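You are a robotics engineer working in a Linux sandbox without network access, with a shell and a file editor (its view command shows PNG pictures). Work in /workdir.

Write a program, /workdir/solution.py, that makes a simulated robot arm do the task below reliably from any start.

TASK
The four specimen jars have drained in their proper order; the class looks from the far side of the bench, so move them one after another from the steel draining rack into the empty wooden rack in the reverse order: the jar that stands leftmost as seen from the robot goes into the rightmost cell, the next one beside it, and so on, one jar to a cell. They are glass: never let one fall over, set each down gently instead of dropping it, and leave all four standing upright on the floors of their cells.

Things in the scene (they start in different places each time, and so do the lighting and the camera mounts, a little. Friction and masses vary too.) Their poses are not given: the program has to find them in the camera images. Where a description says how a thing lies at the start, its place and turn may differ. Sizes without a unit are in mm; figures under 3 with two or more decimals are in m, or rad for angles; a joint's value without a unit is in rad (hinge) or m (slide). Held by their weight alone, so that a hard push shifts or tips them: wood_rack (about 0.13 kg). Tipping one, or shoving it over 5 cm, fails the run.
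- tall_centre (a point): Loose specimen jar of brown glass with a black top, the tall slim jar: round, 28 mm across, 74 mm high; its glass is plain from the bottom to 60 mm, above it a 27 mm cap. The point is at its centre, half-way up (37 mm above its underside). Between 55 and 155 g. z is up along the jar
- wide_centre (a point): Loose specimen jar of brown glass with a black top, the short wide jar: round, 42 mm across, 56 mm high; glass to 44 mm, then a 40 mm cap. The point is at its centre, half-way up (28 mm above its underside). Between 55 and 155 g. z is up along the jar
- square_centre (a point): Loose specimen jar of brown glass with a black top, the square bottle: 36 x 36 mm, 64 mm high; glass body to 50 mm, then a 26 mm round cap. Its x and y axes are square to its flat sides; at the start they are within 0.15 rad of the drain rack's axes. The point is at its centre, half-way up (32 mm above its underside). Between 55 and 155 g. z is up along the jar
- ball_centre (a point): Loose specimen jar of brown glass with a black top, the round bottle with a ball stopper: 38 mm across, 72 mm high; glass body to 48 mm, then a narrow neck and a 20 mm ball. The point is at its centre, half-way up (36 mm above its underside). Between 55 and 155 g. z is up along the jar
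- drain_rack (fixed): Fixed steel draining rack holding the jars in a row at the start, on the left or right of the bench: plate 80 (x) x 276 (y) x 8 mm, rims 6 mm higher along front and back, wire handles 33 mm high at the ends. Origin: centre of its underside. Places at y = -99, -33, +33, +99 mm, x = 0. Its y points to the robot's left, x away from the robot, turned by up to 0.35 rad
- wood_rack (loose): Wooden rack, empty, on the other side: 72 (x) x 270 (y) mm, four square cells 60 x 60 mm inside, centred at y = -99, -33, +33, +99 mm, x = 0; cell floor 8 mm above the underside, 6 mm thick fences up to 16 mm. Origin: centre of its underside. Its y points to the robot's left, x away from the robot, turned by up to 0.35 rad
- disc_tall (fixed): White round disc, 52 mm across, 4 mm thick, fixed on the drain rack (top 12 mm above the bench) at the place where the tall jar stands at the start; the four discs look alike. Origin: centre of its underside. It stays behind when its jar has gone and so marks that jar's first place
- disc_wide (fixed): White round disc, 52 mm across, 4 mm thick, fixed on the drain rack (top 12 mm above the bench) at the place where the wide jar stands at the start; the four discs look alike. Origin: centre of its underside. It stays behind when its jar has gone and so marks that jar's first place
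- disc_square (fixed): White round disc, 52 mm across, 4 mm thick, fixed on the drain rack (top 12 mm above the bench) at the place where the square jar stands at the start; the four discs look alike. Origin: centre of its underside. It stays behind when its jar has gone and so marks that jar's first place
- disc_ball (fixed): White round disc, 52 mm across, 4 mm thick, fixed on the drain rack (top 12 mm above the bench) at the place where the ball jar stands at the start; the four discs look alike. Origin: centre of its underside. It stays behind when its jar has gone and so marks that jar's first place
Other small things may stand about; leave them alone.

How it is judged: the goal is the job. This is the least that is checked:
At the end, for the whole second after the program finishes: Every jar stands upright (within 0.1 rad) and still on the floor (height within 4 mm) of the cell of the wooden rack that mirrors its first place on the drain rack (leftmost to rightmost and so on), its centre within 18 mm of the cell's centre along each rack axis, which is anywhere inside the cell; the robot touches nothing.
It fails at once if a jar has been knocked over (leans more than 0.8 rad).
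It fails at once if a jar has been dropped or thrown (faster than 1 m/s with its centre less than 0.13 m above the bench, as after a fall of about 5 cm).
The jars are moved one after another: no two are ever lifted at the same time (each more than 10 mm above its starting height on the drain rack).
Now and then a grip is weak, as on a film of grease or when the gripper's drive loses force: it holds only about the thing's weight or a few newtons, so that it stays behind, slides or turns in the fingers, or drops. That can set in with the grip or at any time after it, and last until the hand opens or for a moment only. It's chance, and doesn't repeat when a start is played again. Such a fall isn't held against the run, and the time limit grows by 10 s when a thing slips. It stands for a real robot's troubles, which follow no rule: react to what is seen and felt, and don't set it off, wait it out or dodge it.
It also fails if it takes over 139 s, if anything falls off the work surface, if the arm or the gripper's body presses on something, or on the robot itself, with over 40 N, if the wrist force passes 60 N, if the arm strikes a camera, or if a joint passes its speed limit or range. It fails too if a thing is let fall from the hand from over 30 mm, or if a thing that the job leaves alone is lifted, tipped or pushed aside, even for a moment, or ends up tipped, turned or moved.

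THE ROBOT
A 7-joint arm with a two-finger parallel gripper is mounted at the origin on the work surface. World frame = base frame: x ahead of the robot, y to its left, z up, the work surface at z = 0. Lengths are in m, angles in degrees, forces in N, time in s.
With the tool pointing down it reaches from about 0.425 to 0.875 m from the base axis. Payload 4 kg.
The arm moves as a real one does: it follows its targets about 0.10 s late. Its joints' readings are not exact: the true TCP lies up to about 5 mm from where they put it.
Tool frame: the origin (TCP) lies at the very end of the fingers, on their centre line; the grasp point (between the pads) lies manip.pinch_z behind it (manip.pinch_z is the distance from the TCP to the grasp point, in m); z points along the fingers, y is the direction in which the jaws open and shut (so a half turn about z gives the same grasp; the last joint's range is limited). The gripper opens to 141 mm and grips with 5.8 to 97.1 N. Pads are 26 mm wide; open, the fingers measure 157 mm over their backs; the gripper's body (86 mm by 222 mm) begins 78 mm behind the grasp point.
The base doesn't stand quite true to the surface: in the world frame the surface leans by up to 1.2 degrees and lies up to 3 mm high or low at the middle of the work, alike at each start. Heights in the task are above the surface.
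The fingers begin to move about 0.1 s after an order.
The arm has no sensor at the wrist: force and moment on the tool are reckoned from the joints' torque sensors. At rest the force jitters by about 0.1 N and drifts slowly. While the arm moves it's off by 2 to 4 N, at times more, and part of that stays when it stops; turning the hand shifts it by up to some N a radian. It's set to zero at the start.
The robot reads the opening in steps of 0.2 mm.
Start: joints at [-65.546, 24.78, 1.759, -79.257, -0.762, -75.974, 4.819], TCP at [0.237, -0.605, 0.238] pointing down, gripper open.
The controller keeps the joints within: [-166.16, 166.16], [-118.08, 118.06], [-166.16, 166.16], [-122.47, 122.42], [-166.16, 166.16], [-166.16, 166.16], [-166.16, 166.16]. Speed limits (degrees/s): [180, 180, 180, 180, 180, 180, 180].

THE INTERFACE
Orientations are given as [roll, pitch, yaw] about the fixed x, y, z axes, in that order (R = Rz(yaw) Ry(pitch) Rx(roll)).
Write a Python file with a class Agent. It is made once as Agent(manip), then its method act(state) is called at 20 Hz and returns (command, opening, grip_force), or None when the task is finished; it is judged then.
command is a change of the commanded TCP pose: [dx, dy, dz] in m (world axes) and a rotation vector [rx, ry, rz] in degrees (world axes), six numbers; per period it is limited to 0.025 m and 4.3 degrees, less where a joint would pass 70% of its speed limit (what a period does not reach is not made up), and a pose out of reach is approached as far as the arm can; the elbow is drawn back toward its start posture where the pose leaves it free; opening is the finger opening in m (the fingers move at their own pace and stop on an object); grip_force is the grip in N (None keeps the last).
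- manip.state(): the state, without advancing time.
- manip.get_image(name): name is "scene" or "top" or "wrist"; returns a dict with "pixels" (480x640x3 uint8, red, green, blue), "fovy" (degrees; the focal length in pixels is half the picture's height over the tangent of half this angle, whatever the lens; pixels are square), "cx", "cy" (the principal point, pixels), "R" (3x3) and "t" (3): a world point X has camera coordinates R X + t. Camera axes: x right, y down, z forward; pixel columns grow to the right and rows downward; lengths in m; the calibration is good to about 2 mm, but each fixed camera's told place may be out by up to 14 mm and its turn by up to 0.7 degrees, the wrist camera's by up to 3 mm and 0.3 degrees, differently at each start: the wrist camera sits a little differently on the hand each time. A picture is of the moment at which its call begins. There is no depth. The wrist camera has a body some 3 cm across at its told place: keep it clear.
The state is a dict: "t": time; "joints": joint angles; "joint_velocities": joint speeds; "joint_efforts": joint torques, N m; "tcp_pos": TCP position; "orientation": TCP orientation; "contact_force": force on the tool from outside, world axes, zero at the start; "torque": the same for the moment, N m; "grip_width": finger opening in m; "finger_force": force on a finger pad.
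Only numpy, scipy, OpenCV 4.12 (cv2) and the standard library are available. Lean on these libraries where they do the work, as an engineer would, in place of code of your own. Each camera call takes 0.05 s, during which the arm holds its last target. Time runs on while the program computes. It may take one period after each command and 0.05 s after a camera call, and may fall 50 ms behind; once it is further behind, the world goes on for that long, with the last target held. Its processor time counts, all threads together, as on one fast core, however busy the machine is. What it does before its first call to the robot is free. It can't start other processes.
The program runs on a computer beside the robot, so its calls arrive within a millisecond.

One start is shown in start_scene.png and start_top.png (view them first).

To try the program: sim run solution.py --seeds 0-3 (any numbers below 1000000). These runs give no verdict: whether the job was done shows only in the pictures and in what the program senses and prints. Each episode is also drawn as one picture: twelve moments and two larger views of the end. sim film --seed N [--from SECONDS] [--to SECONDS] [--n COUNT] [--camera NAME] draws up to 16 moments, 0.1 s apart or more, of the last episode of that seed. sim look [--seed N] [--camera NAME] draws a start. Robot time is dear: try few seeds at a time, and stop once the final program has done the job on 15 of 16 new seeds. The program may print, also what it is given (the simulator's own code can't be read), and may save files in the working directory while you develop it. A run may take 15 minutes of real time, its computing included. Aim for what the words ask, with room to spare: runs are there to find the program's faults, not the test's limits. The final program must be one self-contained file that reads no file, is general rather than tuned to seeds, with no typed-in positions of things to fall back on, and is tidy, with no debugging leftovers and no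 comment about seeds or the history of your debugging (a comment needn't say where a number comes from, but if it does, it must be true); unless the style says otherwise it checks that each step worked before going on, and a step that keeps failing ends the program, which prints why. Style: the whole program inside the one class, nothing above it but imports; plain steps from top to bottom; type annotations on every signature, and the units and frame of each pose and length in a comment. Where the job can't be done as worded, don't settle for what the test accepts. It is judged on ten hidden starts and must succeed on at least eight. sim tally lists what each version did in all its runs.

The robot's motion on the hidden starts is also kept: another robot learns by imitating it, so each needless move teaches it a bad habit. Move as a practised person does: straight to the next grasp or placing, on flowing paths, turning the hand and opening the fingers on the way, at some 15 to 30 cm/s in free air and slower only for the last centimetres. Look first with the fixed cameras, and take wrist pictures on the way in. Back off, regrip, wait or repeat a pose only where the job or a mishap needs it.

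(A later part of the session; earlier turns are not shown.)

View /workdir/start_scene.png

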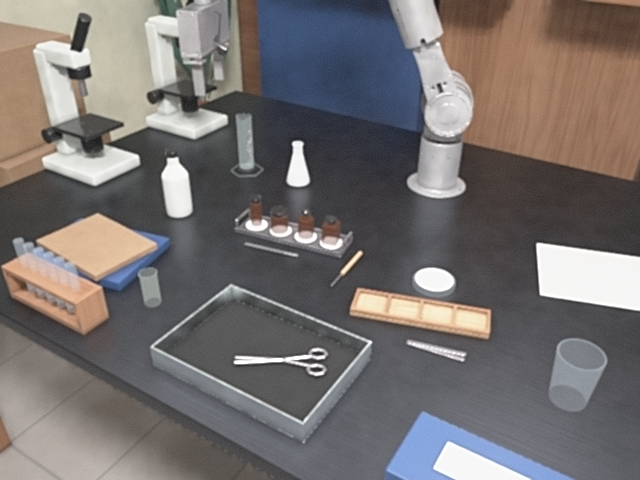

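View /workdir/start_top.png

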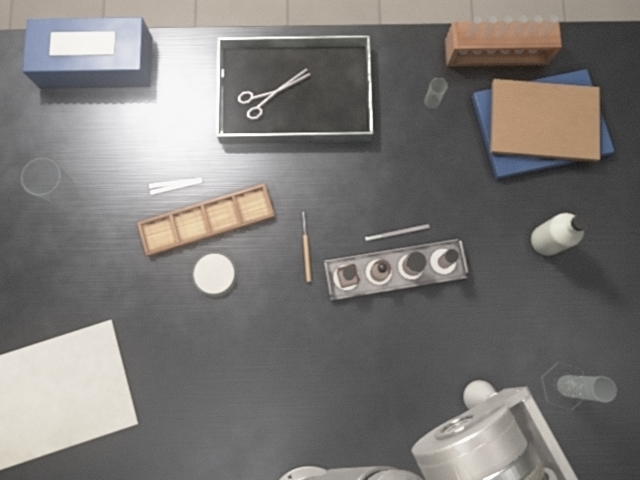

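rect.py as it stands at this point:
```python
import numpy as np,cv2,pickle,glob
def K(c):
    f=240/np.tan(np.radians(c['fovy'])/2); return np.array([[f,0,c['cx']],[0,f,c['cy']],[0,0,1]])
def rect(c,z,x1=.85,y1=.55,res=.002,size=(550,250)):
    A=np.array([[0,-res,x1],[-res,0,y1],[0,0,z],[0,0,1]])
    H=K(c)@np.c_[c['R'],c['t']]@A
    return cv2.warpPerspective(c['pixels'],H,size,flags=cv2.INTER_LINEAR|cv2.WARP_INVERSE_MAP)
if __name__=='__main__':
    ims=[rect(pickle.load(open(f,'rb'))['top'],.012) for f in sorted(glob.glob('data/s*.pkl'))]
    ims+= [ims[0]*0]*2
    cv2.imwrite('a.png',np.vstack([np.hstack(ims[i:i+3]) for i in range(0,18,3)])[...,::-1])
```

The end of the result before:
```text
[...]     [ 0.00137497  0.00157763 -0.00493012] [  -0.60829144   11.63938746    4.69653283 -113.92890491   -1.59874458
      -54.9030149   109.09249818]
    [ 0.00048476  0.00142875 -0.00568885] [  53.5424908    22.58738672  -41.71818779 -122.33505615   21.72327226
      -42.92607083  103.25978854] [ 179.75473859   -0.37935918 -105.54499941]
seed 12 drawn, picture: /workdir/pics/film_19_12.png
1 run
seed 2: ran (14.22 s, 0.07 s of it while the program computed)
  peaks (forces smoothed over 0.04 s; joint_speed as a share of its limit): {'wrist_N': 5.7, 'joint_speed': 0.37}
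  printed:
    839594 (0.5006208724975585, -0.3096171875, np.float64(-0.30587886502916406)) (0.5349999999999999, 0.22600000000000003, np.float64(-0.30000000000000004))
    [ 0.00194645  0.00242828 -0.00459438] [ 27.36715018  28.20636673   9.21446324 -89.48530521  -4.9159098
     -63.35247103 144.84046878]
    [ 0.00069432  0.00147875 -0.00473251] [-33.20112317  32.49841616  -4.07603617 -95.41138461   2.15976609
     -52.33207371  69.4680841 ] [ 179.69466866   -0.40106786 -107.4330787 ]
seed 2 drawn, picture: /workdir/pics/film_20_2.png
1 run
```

```bash
cd /workdir; cat > an.py <<'E'
import pickle,numpy as np,cv2
np.set_printoptions(precision=4,suppress=True,linewidth=200)
for id in ('332947','839594'):
    log,pics,info=pickle.load(open(f'ex/{id}.pkl','rb'))
    if id[0]=='3':
      for st,p in log[:12]+log[12::3]: print(round(st['t'],2),st['tcp_pos'],p,st['orientation'].round(2),st['contact_force'].round(1),st['grip_width'],st['joints'][[0,2,3]].round(1))
    ims=[c['pixels'] for s,c in pics]; print(len(ims))
    idx=np.linspace(2,len(ims)-1,12).astype(int)
    ims=[ims[i] for i in idx]
    cv2.imwrite(f'w{id}.png',np.vstack([np.hstack(ims[i:i+3]) for i in range(0,12,3)])[...,::-1])
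E
python3 an.py
```

View /workdir/w332947.png

View /workdir/w839594.png

View /workdir/pics/film_19_12.png

```text
0.0 [ 0.2379 -0.6035  0.233 ] None [-179.76    0.42  -68.67] [0. 0. 0.] 0.1406 [-65.7   2.  -79.5]
0.17 [ 0.2379 -0.6035  0.2328] [ 0.2381 -0.6032  0.233 ] [-179.76    0.44  -68.67] [-0.6  0.  -0.7] 0.1406 [-65.7   2.  -79.5]
0.22 [ 0.2377 -0.6036  0.2329] [ 0.2385 -0.602   0.233 ] [-179.77    0.43  -68.69] [-1.2 -0.6 -0.6] 0.1406 [-65.7   2.  -79.5]
0.27 [ 0.238  -0.6034  0.233 ] [ 0.2393 -0.6002  0.233 ] [-179.78    0.43  -68.75] [-2.1 -0.9 -1.2] 0.137455 [-65.7   1.9 -79.5]
0.32 [ 0.2384 -0.6021  0.2332] [ 0.2403 -0.5976  0.233 ] [-179.8     0.45  -68.84] [-2.7 -0.9 -1.7] 0.13172 [-65.6   1.9 -79.7]
0.37 [ 0.2391 -0.6002  0.234 ] [ 0.2417 -0.5942  0.233 ] [-179.84    0.41  -68.97] [-2.7 -1.1 -0.8] 0.12506 [-65.4   1.8 -79.9]
0.42 [ 0.2402 -0.5976  0.2349] [ 0.2433 -0.5902  0.233 ] [-179.88    0.32  -69.14] [-2.1 -0.1 -1.5] 0.118215 [-65.1   1.7 -80.2]
0.47 [ 0.2415 -0.5942  0.2358] [ 0.2452 -0.5854  0.2331] [-179.92    0.25  -69.34] [-2.2 -0.7 -1. ] 0.11118499999999999 [-64.8   1.6 -80.6]
0.52 [ 0.2432 -0.59    0.2365] [ 0.2474 -0.5799  0.2331] [-179.96    0.18  -69.58] [-2.1 -1.4 -0.9] 0.104155 [-64.4   1.5 -81.1]
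0.62 [ 0.2471 -0.5805  0.238 ] [ 0.2499 -0.5737  0.2331] [179.95   0.29 -69.84] [-3.3 -0.2 -0.5] 0.08991 [-63.6   1.4 -82. ]
0.67 [ 0.2492 -0.5777  0.2379] [ 0.2527 -0.5669  0.2331] [179.95   0.06 -70.09] [-3.2  1.3 -1.1] 0.08288 [-63.2   1.3 -82.6]
0.72 [ 0.2501 -0.5735  0.2382] [ 0.2557 -0.5594  0.2331] [179.9   -0.08 -70.57] [-3.1 -0.9 -0.6] 0.0777 [-62.8   1.2 -83.2]
0.77 [ 0.2513 -0.5669  0.2385] [ 0.2589 -0.5513  0.2332] [179.83  -0.06 -71.12] [-3.5 -1.3 -0.2] 0.076035 [-62.3   1.  -84. ]
0.92 [ 0.2627 -0.5416  0.2388] [ 0.2702 -0.5233  0.2333] [179.89  -0.1  -72.55] [-2.3 -0.6 -1.2] 0.07511 [-60.    0.8 -86.7]
1.12 [ 0.28   -0.5078  0.239 ] [ 0.2834 -0.4904  0.2334] [179.95  -0.2  -74.  ] [-3.2 -1.7 -0.4] 0.074925 [-56.7   0.5 -90.1]
1.27 [ 0.2849 -0.4783  0.2395] [ 0.2983 -0.4534  0.2335] [179.78  -0.15 -76.75] [-4.3 -1.4  0.2] 0.074925 [-54.2   0.  -93.2]
1.42 [ 0.3047 -0.4382  0.2395] [ 0.3145 -0.4131  0.2336] [179.94  -0.2  -78.86] [-2.1 -0.2 -0.7] 0.074925 [-50.3   0.5 -96.5]
1.62 [ 0.3162 -0.3992  0.2399] [ 0.3316 -0.3705  0.2338] [179.75  -0.28 -81.92] [-5.4 -3.5 -0.8] 0.074925 [-46.5   0.6 -99.7]
1.77 [ 0.3369 -0.354   0.24  ] [ 0.3493 -0.3266  0.2339] [179.87  -0.14 -84.31] [-3.6 -1.  -1.9] 0.074925 [ -42.4    1.9 -102.4]
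1.97 [ 0.3604 -0.2982  0.2405] [ 0.3671 -0.2823  0.2341] [179.84  -0.06 -86.73] [-2.1  1.7 -0.2] 0.074925 [ -37.     3.7 -105.1]
2.12 [ 0.3697 -0.2682  0.2404] [ 0.3846 -0.2387  0.2342] [179.73  -0.23 -90.1 ] [-1.3  3.4 -3.6] 0.074925 [ -34.     4.6 -106.6]
2.27 [ 0.3914 -0.2229  0.2407] [ 0.4015 -0.1968  0.2344] [179.97  -0.35 -92.14] [-1.7  0.9 -0.7] 0.074925 [ -29.8    6.8 -107.8]
2.47 [ 0.4086 -0.1797  0.2408] [ 0.4172 -0.1575  0.2345] [-180.     -0.29  -94.64] [-1.6  1.6 -0.8] 0.074925 [ -25.7    8.6 -108.5]
2.62 [ 0.4213 -0.1462  0.2408] [ 0.4316 -0.1218  0.2346] [179.86  -0.34 -97.11] [-2.4  1.4  0.2] 0.074925 [ -22.3   10.  -108.6]
2.77 [ 0.4349 -0.108   0.2407] [ 0.4442 -0.0905  0.2348] [179.93  -0.32 -98.84] [-3.   0.9 -0.9] 0.074925 [ -18.7   11.6 -108.6]
2.97 [ 0.4444 -0.0836  0.2409] [ 0.4547 -0.0642  0.2348] [ 179.9    -0.41 -101.22] [-1.1 -2.9 -0.9] 0.074925 [ -15.9   12.2 -108.2]
3.12 [ 0.4544 -0.0588  0.241 ] [ 0.463  -0.0437  0.2349] [ 179.9    -0.38 -102.53] [-2.2  0.1  0.6] 0.074925 [ -13.3   12.9 -107.6]
3.32 [ 0.4645 -0.033   0.2412] [ 0.4687 -0.0294  0.235 ] [-179.98   -0.3  -103.1 ] [-2.8  2.3  0.1] 0.074925 [ -10.4   13.3 -106.8]
3.47 [ 0.4685 -0.03    0.2409] [ 0.4719 -0.0216  0.235 ] [ 179.91   -0.4  -104.25] [-2.2  0.5 -0.9] 0.074925 [  -9.5   12.9 -106.2]
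3.62 [ 0.4715 -0.0231  0.2406] [ 0.4725 -0.0201  0.235 ] [ 179.84   -0.42 -104.29] [-0.9  1.9 -0.6] 0.074925 [  -8.3   12.5 -105.8]
3.77 [ 0.4722 -0.0202  0.2405] [ 0.4725 -0.0201  0.235 ] [ 179.8    -0.45 -104.03] [-1.2  1.3 -1. ] 0.074925 [  -7.2   11.7 -105.6]
3.92 [ 0.472  -0.0225  0.2405] [ 0.4725 -0.0201  0.235 ] [ 179.79   -0.49 -104.31] [-1.5  1.7 -1.4] 0.074925 [  -6.5   10.8 -105.5]
4.12 [ 0.471  -0.0237  0.24  ] [ 0.4725 -0.0201  0.2306] [ 179.66   -0.5  -104.48] [-3.   1.1 -0.6] 0.074925 [  -5.7    9.7 -105.4]
4.27 [ 0.4742 -0.0221  0.23  ] [ 0.4725 -0.0201  0.2094] [-179.98   -0.33 -104.33] [-1.4  1.5  1. ] 0.074925 [  -4.9    9.  -106.1]
4.47 [ 0.4723 -0.0213  0.202 ] [ 0.4725 -0.0201  0.1775] [ 179.72   -0.33 -104.27] [-1.6  2.2  0.5] 0.074925 [  -4.     8.2 -108.4]
4.67 [ 0.4722 -0.0211  0.1634] [ 0.4725 -0.0201  0.1456] [ 179.68   -0.31 -104.29] [-2.   1.8 -0.5] 0.074925 [  -3.1    7.3 -111.4]
4.82 [ 0.4729 -0.0211  0.1413] [ 0.4725 -0.0201  0.1244] [ 179.79   -0.31 -104.27] [-2.5 -1.  -1. ] 0.074925 [  -2.4    6.7 -113. ]
5.02 [ 0.4726 -0.0194  0.1266] [ 0.4725 -0.0201  0.12  ] [ 179.73   -0.33 -104.02] [-1.8  0.5  0. ] 0.074925 [  -1.8    6.2 -113.9]
5.17 [ 0.4726 -0.0206  0.1257] [ 0.4725 -0.0201  0.12  ] [ 179.82   -0.42 -104.08] [-2.5  1.5  0.3] 0.074925 [  -1.3    5.6 -113.9]
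5.32 [ 0.4714 -0.0218  0.1252] [ 0.4725 -0.0201  0.12  ] [ 179.74   -0.49 -104.17] [-2.2  1.2  0. ] 0.074925 [  -0.8    4.9 -113.9]
5.52 [ 0.4704 -0.0214  0.1247] [ 0.4686 -0.0166  0.12  ] [ 179.67   -0.48 -104.2 ] [-1.9  0.1  0.1] 0.074925 [  -0.2    4.2 -113.9]
5.67 [ 0.4614 -0.0146  0.1245] [0.45   0.0002 0.12  ] [ 179.68   -0.54 -104.72] [-0.7 -1.8 -1.5] 0.074925 [   1.3    3.6 -115. ]
5.82 [0.438  0.0082 0.1248] [0.4218 0.0256 0.12  ] [ 179.68   -0.48 -104.96] [-2.4 -0.5 -0.4] 0.074925 [   4.4    3.5 -117.9]
6.02 [0.4091 0.0384 0.1252] [0.3937 0.051  0.12  ] [ 179.73   -0.4  -104.5 ] [-1.9  2.  -0.6] 0.074925 [  10.4    1.9 -121. ]
6.17 [0.3825 0.0575 0.1251] [0.375  0.0678 0.12  ] [ 179.43   -0.62 -105.28] [-4.   0.6  0.1] 0.074925 [  23.2   -7.7 -122.1]
6.37 [0.3693 0.0733 0.1258] [0.3711 0.0713 0.1192] [ 179.54   -0.49 -104.61] [-1.1  0.1 -1.6] 0.074925 [  33.5  -15.3 -122.3]
6.52 [0.3703 0.0725 0.122 ] [0.3711 0.0713 0.1083] [ 179.78   -0.29 -105.08] [-2.  -0.3  0.8] 0.074925 [  35.8  -18.  -122.2]
6.67 [0.3708 0.0702 0.1065] [0.3711 0.0713 0.0878] [ 179.72   -0.21 -105.47] [-1.3  0.1  0.7] 0.074925 [  41.2  -24.6 -122.2]
6.87 [0.3702 0.0705 0.0825] [0.3711 0.0713 0.0647] [ 179.65   -0.23 -105.42] [-2.4  0.2  0.1] 0.074925 [  48.   -33.  -122.3]
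7.02 [0.3702 0.0706 0.0624] [0.3711 0.0713 0.0467] [ 179.6    -0.25 -105.45] [-0.4  1.5  0.1] 0.074925 [  51.6  -38.3 -122.3]
7.17 [0.3704 0.0705 0.049 ] [0.3711 0.0713 0.04  ] [ 179.63   -0.32 -105.44] [-2.8  0.3 -1.4] 0.074925 [  53.1  -41.  -122.3]
7.37 [0.3708 0.07   0.046 ] [0.3711 0.0713 0.04  ] [ 179.73   -0.33 -105.53] [-3.3  0.7  0.5] 0.074925 [  53.5  -41.6 -122.3]
7.52 [0.3707 0.0699 0.0458] [0.3711 0.0713 0.04  ] [ 179.75   -0.36 -105.55] [-3.   0.3  0.8] 0.074925 [  53.5  -41.7 -122.3]
17
29
```

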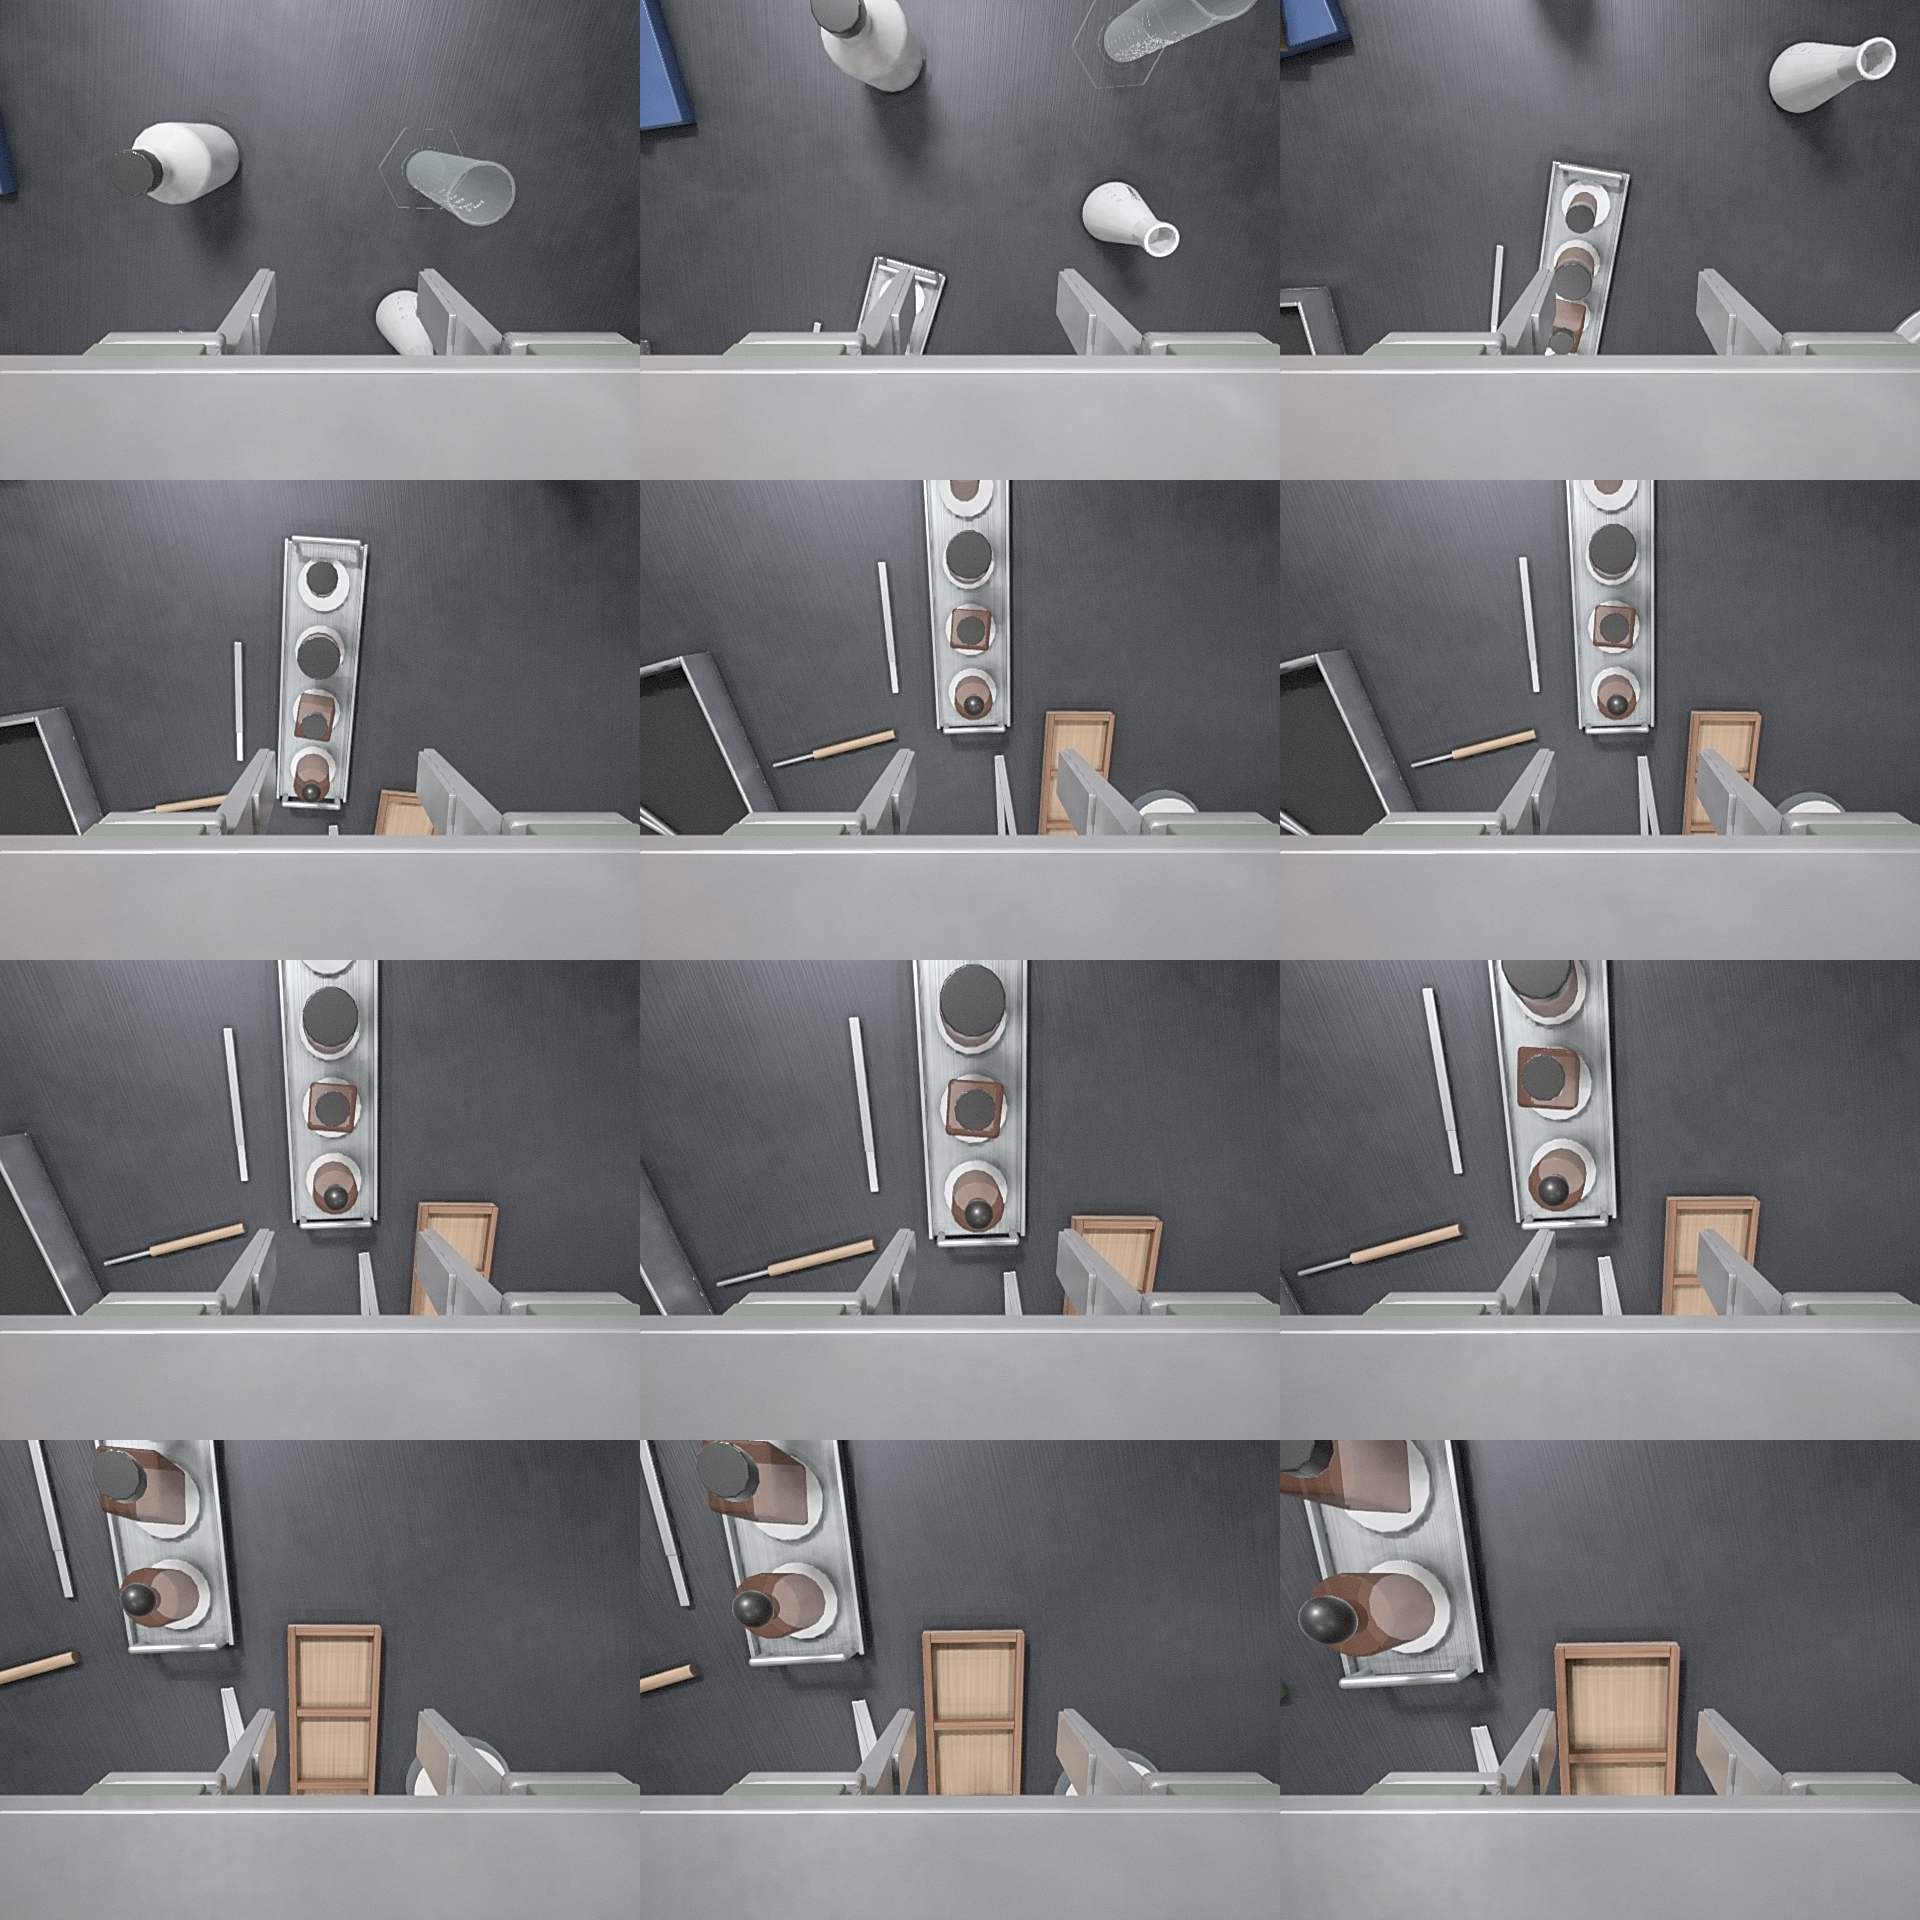

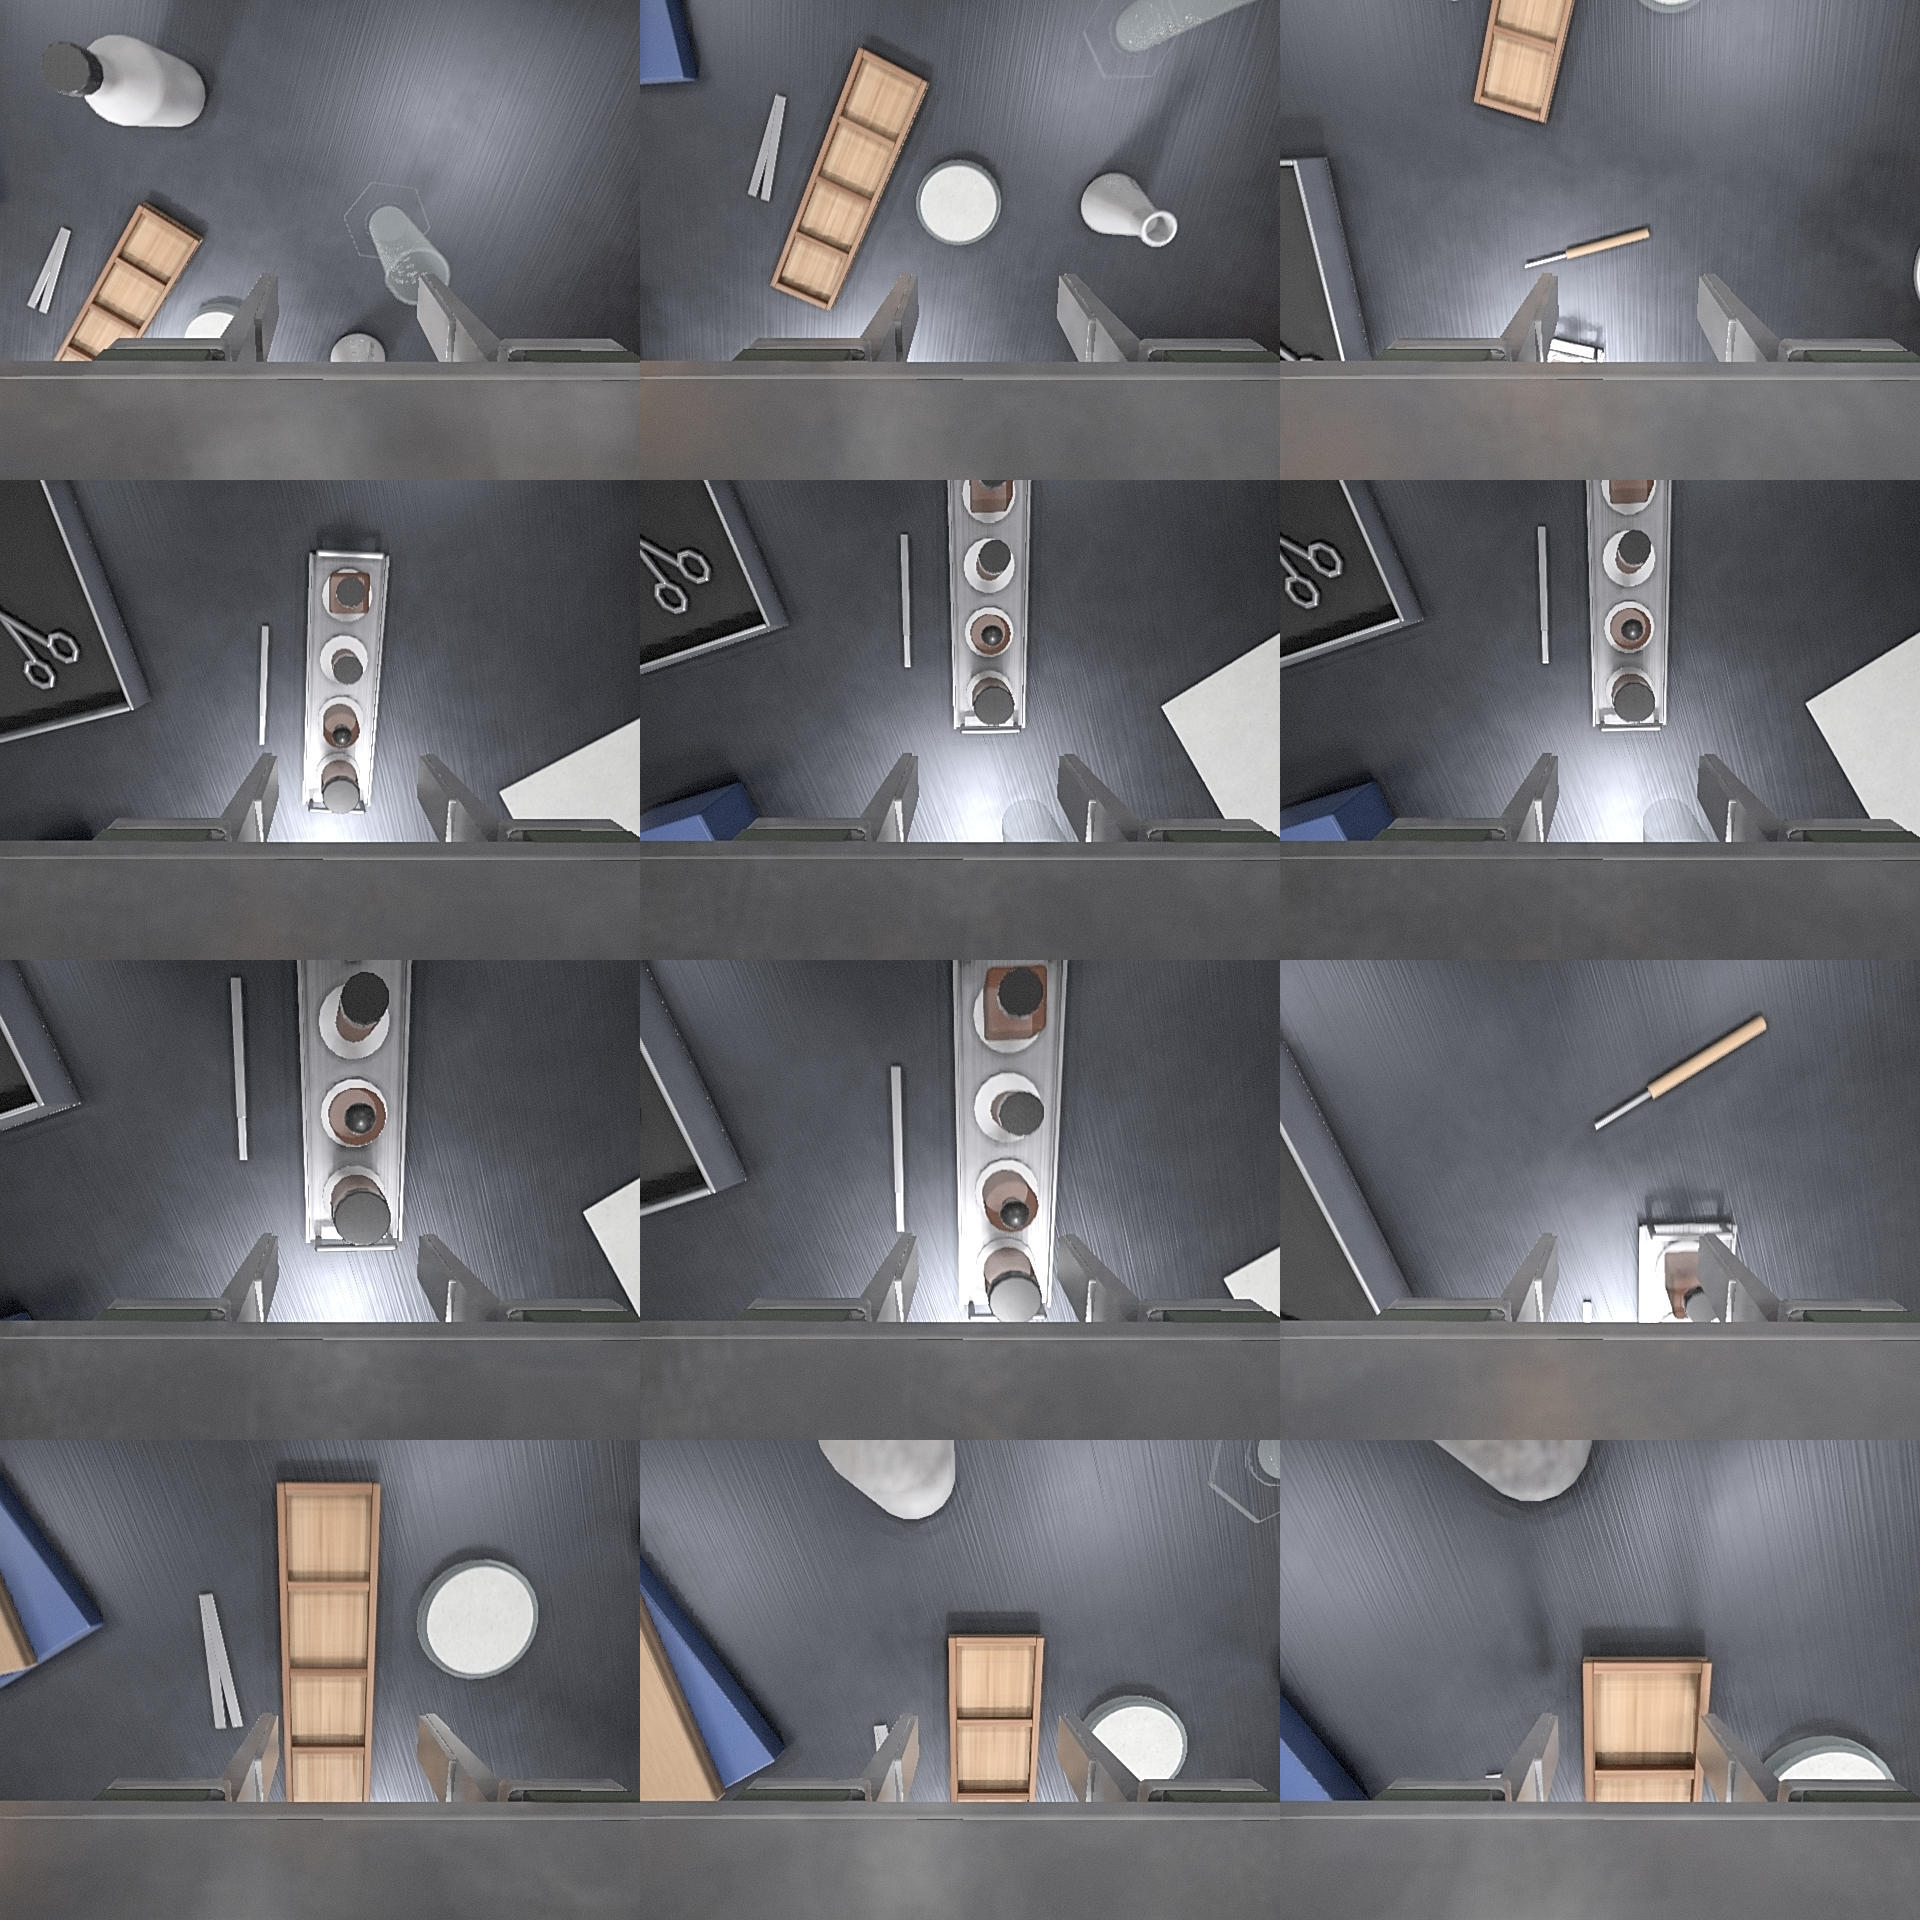

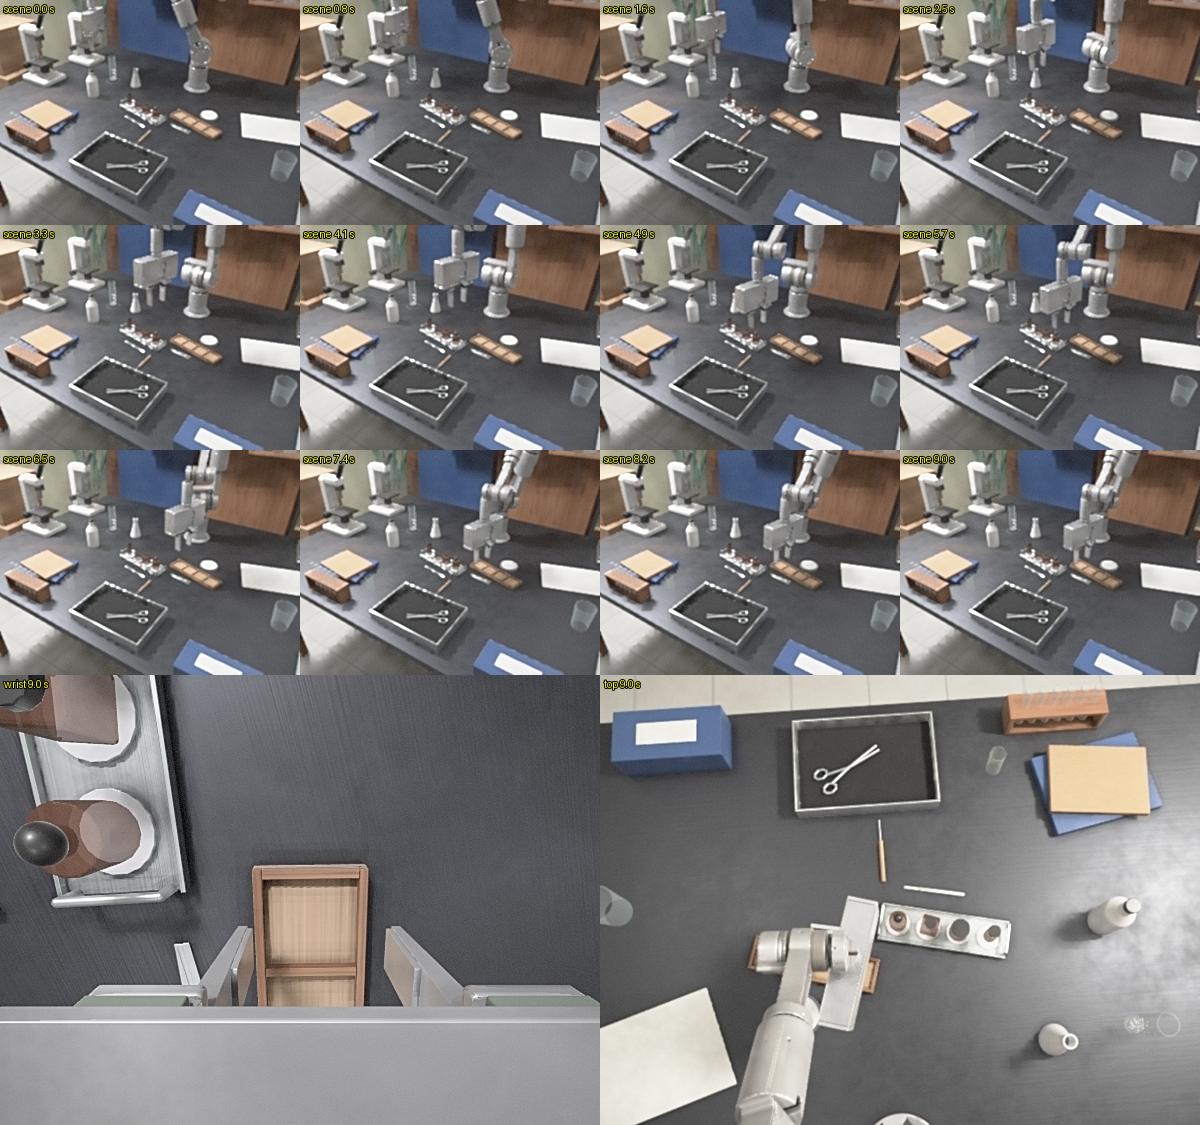

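```bash
cd /workdir; cat > fine.py <<'E'
from rect import *
import time
from scipy.optimize import minimize
from scipy.ndimage import map_coordinates
np.set_printoptions(precision=4,suppress=True,linewidth=200)
cv2.setNumThreads(1)
PL=(-.099,-.033,.033,.099)
# rows: x y nx ny z0 z1 sign channel
def box(cy,hx,hy,z0,zs,ze,out,sign,ch,step=.006):
    r=[]
    for s in(-1,1):
        r+=[(s*hx,cy+y,s*out,0,z0,zs,sign,ch) for y in np.linspace(-hy+.004,hy-.004,int(2*hy/step))]
        r+=[(x,cy+s*hy,0,s*out,z0,ze,sign,ch) for x in np.linspace(-hx+.004,hx-.004,int(2*hx/step*1.5))]
    return r
def ring(cy,r,z0,z1,sign,ch): return [(r*np.cos(a),cy+r*np.sin(a),np.cos(a),np.sin(a),z0,z1,sign,ch) for a in np.linspace(0,2*np.pi,36,endpoint=False)]
WOOD=np.array(box(0,.036,.135,0,.016,.016,1,-1,1)+sum((box(k,.03,.03,.008,.016,.016,-1,1,0) for k in PL),[]))
DRAIN=np.array(box(0,.04,.138,0,.014,.008,1,-1,0)+sum((ring(k,.026,.012,.012,-1,0) for k in PL),[]))
def proj(c,X):
    p=(X@np.array(c['R']).T+c['t'])@K(c).T; return p[...,:2]/p[...,2:]
def pts(c,M,pose):
    x,y,z,a=pose; R=np.array([[np.cos(a),-np.sin(a)],[np.sin(a),np.cos(a)]])
    P=M[:,:2]@R.T+[x,y]; N=M[:,2:4]@R.T; C=-np.array(c['R']).T@c['t']
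    Z=np.where(((C[:2]-P)*N).sum(1)>0,M[:,4],M[:,5])+z
    return np.c_[P,Z],np.c_[N,0*Z]
def chans(c):
    f=cv2.GaussianBlur(c['pixels'],(0,0),.8).astype(np.float32); g=f.mean(2)+20
    return np.log(g),2*(f[...,0]-f[...,2])/g
def score(c,ch,X,N,M,w):
    a=proj(c,X+N*w); b=proj(c,X-N*w); out=np.zeros(a.shape[:-1])
    for k in(0,1):
        m=M[:,7]==k
        if m.any():
            s=lambda q:map_coordinates(ch[k],[q[...,m,1],q[...,m,0]],order=1,mode='nearest')
            out[...,m]=np.tanh((s(a)-s(b))*M[m,6]/.25)
    ok=(a[...,0]>2)&(a[...,0]<637)&(a[...,1]>2)&(a[...,1]<(350 if c['fovy']>60 else 477))
    return (out*ok).sum(-1),ok.sum(-1)
def fit(c,M,p0):
    ch=chans(c); X,N=pts(c,M,p0); g=np.arange(-.03,.031,.003); D=np.array([(a,b,0) for a in g for b in g])
    s,n=score(c,ch,X[None,::2]+D[:,None],N[::2],M[::2],.003); p=np.array(p0)+np.r_[D[s.argmax()],0]
    for w in(.002,.001):
        r=minimize(lambda q:-score(c,ch,*pts(c,M,q),M,w)[0],p,method='Nelder-Mead',options=dict(initial_simplex=p+np.r_[[[0]*4],np.diag([w,w,2*w,8*w])],xatol=2e-4,fatol=.1)); p=r.x
    s,n=score(c,ch,*pts(c,M,p),M,.001)
    return p,s/max(n,1),n/len(M)
if __name__=='__main__':
  ov=[]
  for id in ('332947','839594'):
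    log,pics,(top,w,d)=pickle.load(open(f'ex/{id}.pkl','rb'))
    for nm,M,r in(('wood',WOOD,w),('drain',DRAIN,d)):
        p0=(r[0],r[1],0,r[2]); print(nm,'top',*fit(top,M,p0))
        for st,c in pics:
            a=proj(c,pts(c,M,p0)[0]); v=((a>0)&(a<[640,350])).all(1).mean()
            if v<.3: continue
            t=time.time(); p,s,n=fit(c,M,p0); print('  ',st['tcp_pos'].round(2),p,round(s,2),round(n,2),round(time.time()-t,3))
            if nm=='drain' and st['tcp_pos'][2]<.13 and n>.5:
                im=cv2.resize(c['pixels'],None,fx=3,fy=3,interpolation=cv2.INTER_CUBIC)
                for q in proj(c,pts(c,M,p)[0]): cv2.circle(im,tuple(((q+.5)*3-.5).round().astype(int).tolist()),1,(0,255,0),-1)
                for k in PL:
                  for z in(.012,.08):
                    q=proj(c,np.array([p[0]-np.sin(p[3])*k,p[1]+np.cos(p[3])*k,p[2]+z]));cv2.circle(im,tuple(((q+.5)*3-.5).round().astype(int).tolist()),3,(255,0,0) if z>.02 else (0,0,255),-1)
                ov.append(im[:1050,780:1300])
  cv2.imwrite('a.png',np.hstack([ov[0],ov[1],ov[-2],ov[-1]])[...,::-1])
E
python3 fine.py
```

View /workdir/a.png

```text
wood top [ 0.395   0.1724  0.0027 -0.2749] 0.5058160077842638 1.0
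   [ 0.46 -0.04  0.24] [ 0.3975  0.1601  0.0024 -0.255 ] 0.36 0.42 0.048
   [ 0.47 -0.02  0.24] [ 0.3941  0.1565 -0.0073 -0.2663] 0.29 0.57 0.049
   [ 0.47 -0.02  0.23] [ 0.3942  0.157  -0.008  -0.2705] 0.3 0.57 0.05
   [ 0.47 -0.02  0.18] [ 0.4032  0.155   0.0157 -0.2638] 0.41 0.4 0.063
   [ 0.47 -0.02  0.13] [ 0.4029  0.1558  0.0135 -0.2631] 0.4 0.34 0.057
   [0.44 0.01 0.12] [ 0.396   0.1569 -0.0008 -0.2605] 0.41 0.39 0.055
   [0.37 0.07 0.13] [ 0.3982  0.1576 -0.0094 -0.2609] 0.42 0.57 0.052
   [0.37 0.07 0.1 ] [ 0.4005  0.1687 -0.0097 -0.256 ] 0.45 0.43 0.046
   [0.37 0.07 0.05] [ 0.3983  0.1622 -0.0007 -0.2632] 0.58 0.37 0.055
   [0.37 0.07 0.05] [ 0.3988  0.1641  0.0002 -0.2616] 0.52 0.36 0.055
drain top [ 0.4478 -0.1138  0.0044 -0.2303] 0.34207938308965474 1.0
   [ 0.35 -0.32  0.24] [ 0.4495 -0.1242  0.0076 -0.2163] 0.55 0.4 0.041
   [ 0.4  -0.21  0.24] [ 0.4506 -0.1257  0.0068 -0.2198] 0.52 0.75 0.037
   [ 0.43 -0.11  0.24] [ 0.4515 -0.1253  0.0045 -0.2185] 0.6 1.0 0.034
   [ 0.46 -0.04  0.24] [ 0.4517 -0.1261  0.0078 -0.2181] 0.65 0.89 0.037
   [ 0.47 -0.02  0.24] [ 0.4518 -0.1258  0.0052 -0.2182] 0.6 0.83 0.036
   [ 0.47 -0.02  0.23] [ 0.4519 -0.1257  0.0059 -0.2205] 0.61 0.81 0.04
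   [ 0.47 -0.02  0.18] [ 0.4519 -0.1251  0.006  -0.2197] 0.65 0.77 0.042
   [ 0.47 -0.02  0.13] [ 0.4521 -0.1244  0.0049 -0.2188] 0.67 0.71 0.035
   [ 0.47 -0.02  0.12] [ 0.4521 -0.1243  0.0055 -0.2159] 0.67 0.71 0.045
   [0.44 0.01 0.12] [ 0.4527 -0.1241  0.0051 -0.213 ] 0.7 0.65 0.046
   [0.37 0.07 0.13] [ 0.4609 -0.1032 -0.0003 -0.2152] 0.31 0.59 0.04
   [0.37 0.07 0.1 ] [ 0.4648 -0.1016 -0.0058 -0.2059] 0.32 0.59 0.055
   [0.37 0.07 0.05] [ 0.4547 -0.1231  0.0014 -0.2106] 0.6 0.45 0.053
   [0.37 0.07 0.05] [ 0.4546 -0.123   0.0018 -0.2091] 0.62 0.45 0.043
wood top [ 0.4895 -0.3059  0.0289 -0.3101] 0.40474754731620327 1.0
   [ 0.24 -0.6   0.24] [ 0.4853 -0.3082  0.     -0.2978] 0.58 0.43 0.068
   [ 0.25 -0.56  0.24] [ 0.49   -0.3039 -0.0083 -0.3014] 0.55 0.56 0.062
   [ 0.28 -0.49  0.24] [ 0.4861 -0.3098  0.0007 -0.2993] 0.58 0.7 0.06
   [ 0.31 -0.4   0.24] [ 0.4863 -0.3112  0.0029 -0.2989] 0.61 0.93 0.045
   [ 0.35 -0.3   0.24] [ 0.4867 -0.3125  0.0058 -0.2987] 0.64 1.0 0.042
   [ 0.39 -0.19  0.24] [ 0.4868 -0.3128  0.0103 -0.3003] 0.63 0.78 0.05
   [ 0.43 -0.07  0.24] [ 0.4886 -0.3117  0.0106 -0.2967] 0.6 0.38 0.066
   [ 0.51 -0.07  0.13] [ 0.4891 -0.3088  0.0117 -0.3071] 0.5 0.28 0.064
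   [ 0.5  -0.19  0.13] [ 0.4878 -0.3137  0.0087 -0.3042] 0.66 0.65 0.046
   [ 0.48 -0.3   0.13] [ 0.4871 -0.3114  0.0036 -0.3064] 0.62 0.86 0.04
   [ 0.47 -0.37  0.13] [ 0.486  -0.313   0.01   -0.3043] 0.65 0.62 0.049
   [ 0.47 -0.4   0.13] [ 0.4857 -0.3109  0.0043 -0.3099] 0.65 0.5 0.047
   [ 0.47 -0.41  0.1 ] [ 0.486  -0.3116  0.008  -0.3084] 0.69 0.43 0.052
   [ 0.47 -0.41  0.05] [ 0.4865 -0.3108  0.0061 -0.3057] 0.63 0.37 0.062
   [ 0.47 -0.41  0.04] [ 0.4866 -0.3109  0.0106 -0.305 ] 0.63 0.36 0.062
drain top [ 0.5339  0.2233  0.0002 -0.2884] 0.34117544959984 1.0
   [0.46 0.05 0.24] [ 0.5216  0.2235  0.0025 -0.2877] 0.46 0.43 0.038
   [0.5  0.14 0.24] [ 0.5214  0.2237  0.     -0.2821] 0.48 0.78 0.037
   [0.53 0.23 0.24] [ 0.5219  0.2233  0.007  -0.2824] 0.45 1.0 0.037
   [0.55 0.28 0.24] [ 0.522   0.2241  0.001  -0.2832] 0.62 1.0 0.037
   [0.56 0.31 0.24] [ 0.5214  0.2232 -0.0017 -0.2828] 0.73 0.84 0.035
   [0.56 0.32 0.24] [ 0.5214  0.2232 -0.0028 -0.2816] 0.73 0.84 0.033
   [0.57 0.32 0.23] [ 0.5216  0.2233 -0.0035 -0.2808] 0.73 0.82 0.031
   [0.56 0.32 0.18] [ 0.5218  0.2237 -0.0006 -0.2813] 0.72 0.79 0.037
   [0.56 0.32 0.13] [ 0.5221  0.2243  0.0023 -0.2843] 0.64 0.72 0.041
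   [0.56 0.32 0.12] [ 0.5212  0.2239 -0.0037 -0.2782] 0.62 0.72 0.039
   [0.56 0.31 0.12] [ 0.5213  0.2233 -0.0032 -0.2781] 0.59 0.76 0.032
   [0.55 0.25 0.13] [ 0.5281  0.2457 -0.0022 -0.2833] 0.35 0.87 0.034
   [0.54 0.17 0.13] [ 0.5211  0.2224  0.001  -0.2792] 0.5 0.67 0.036
```

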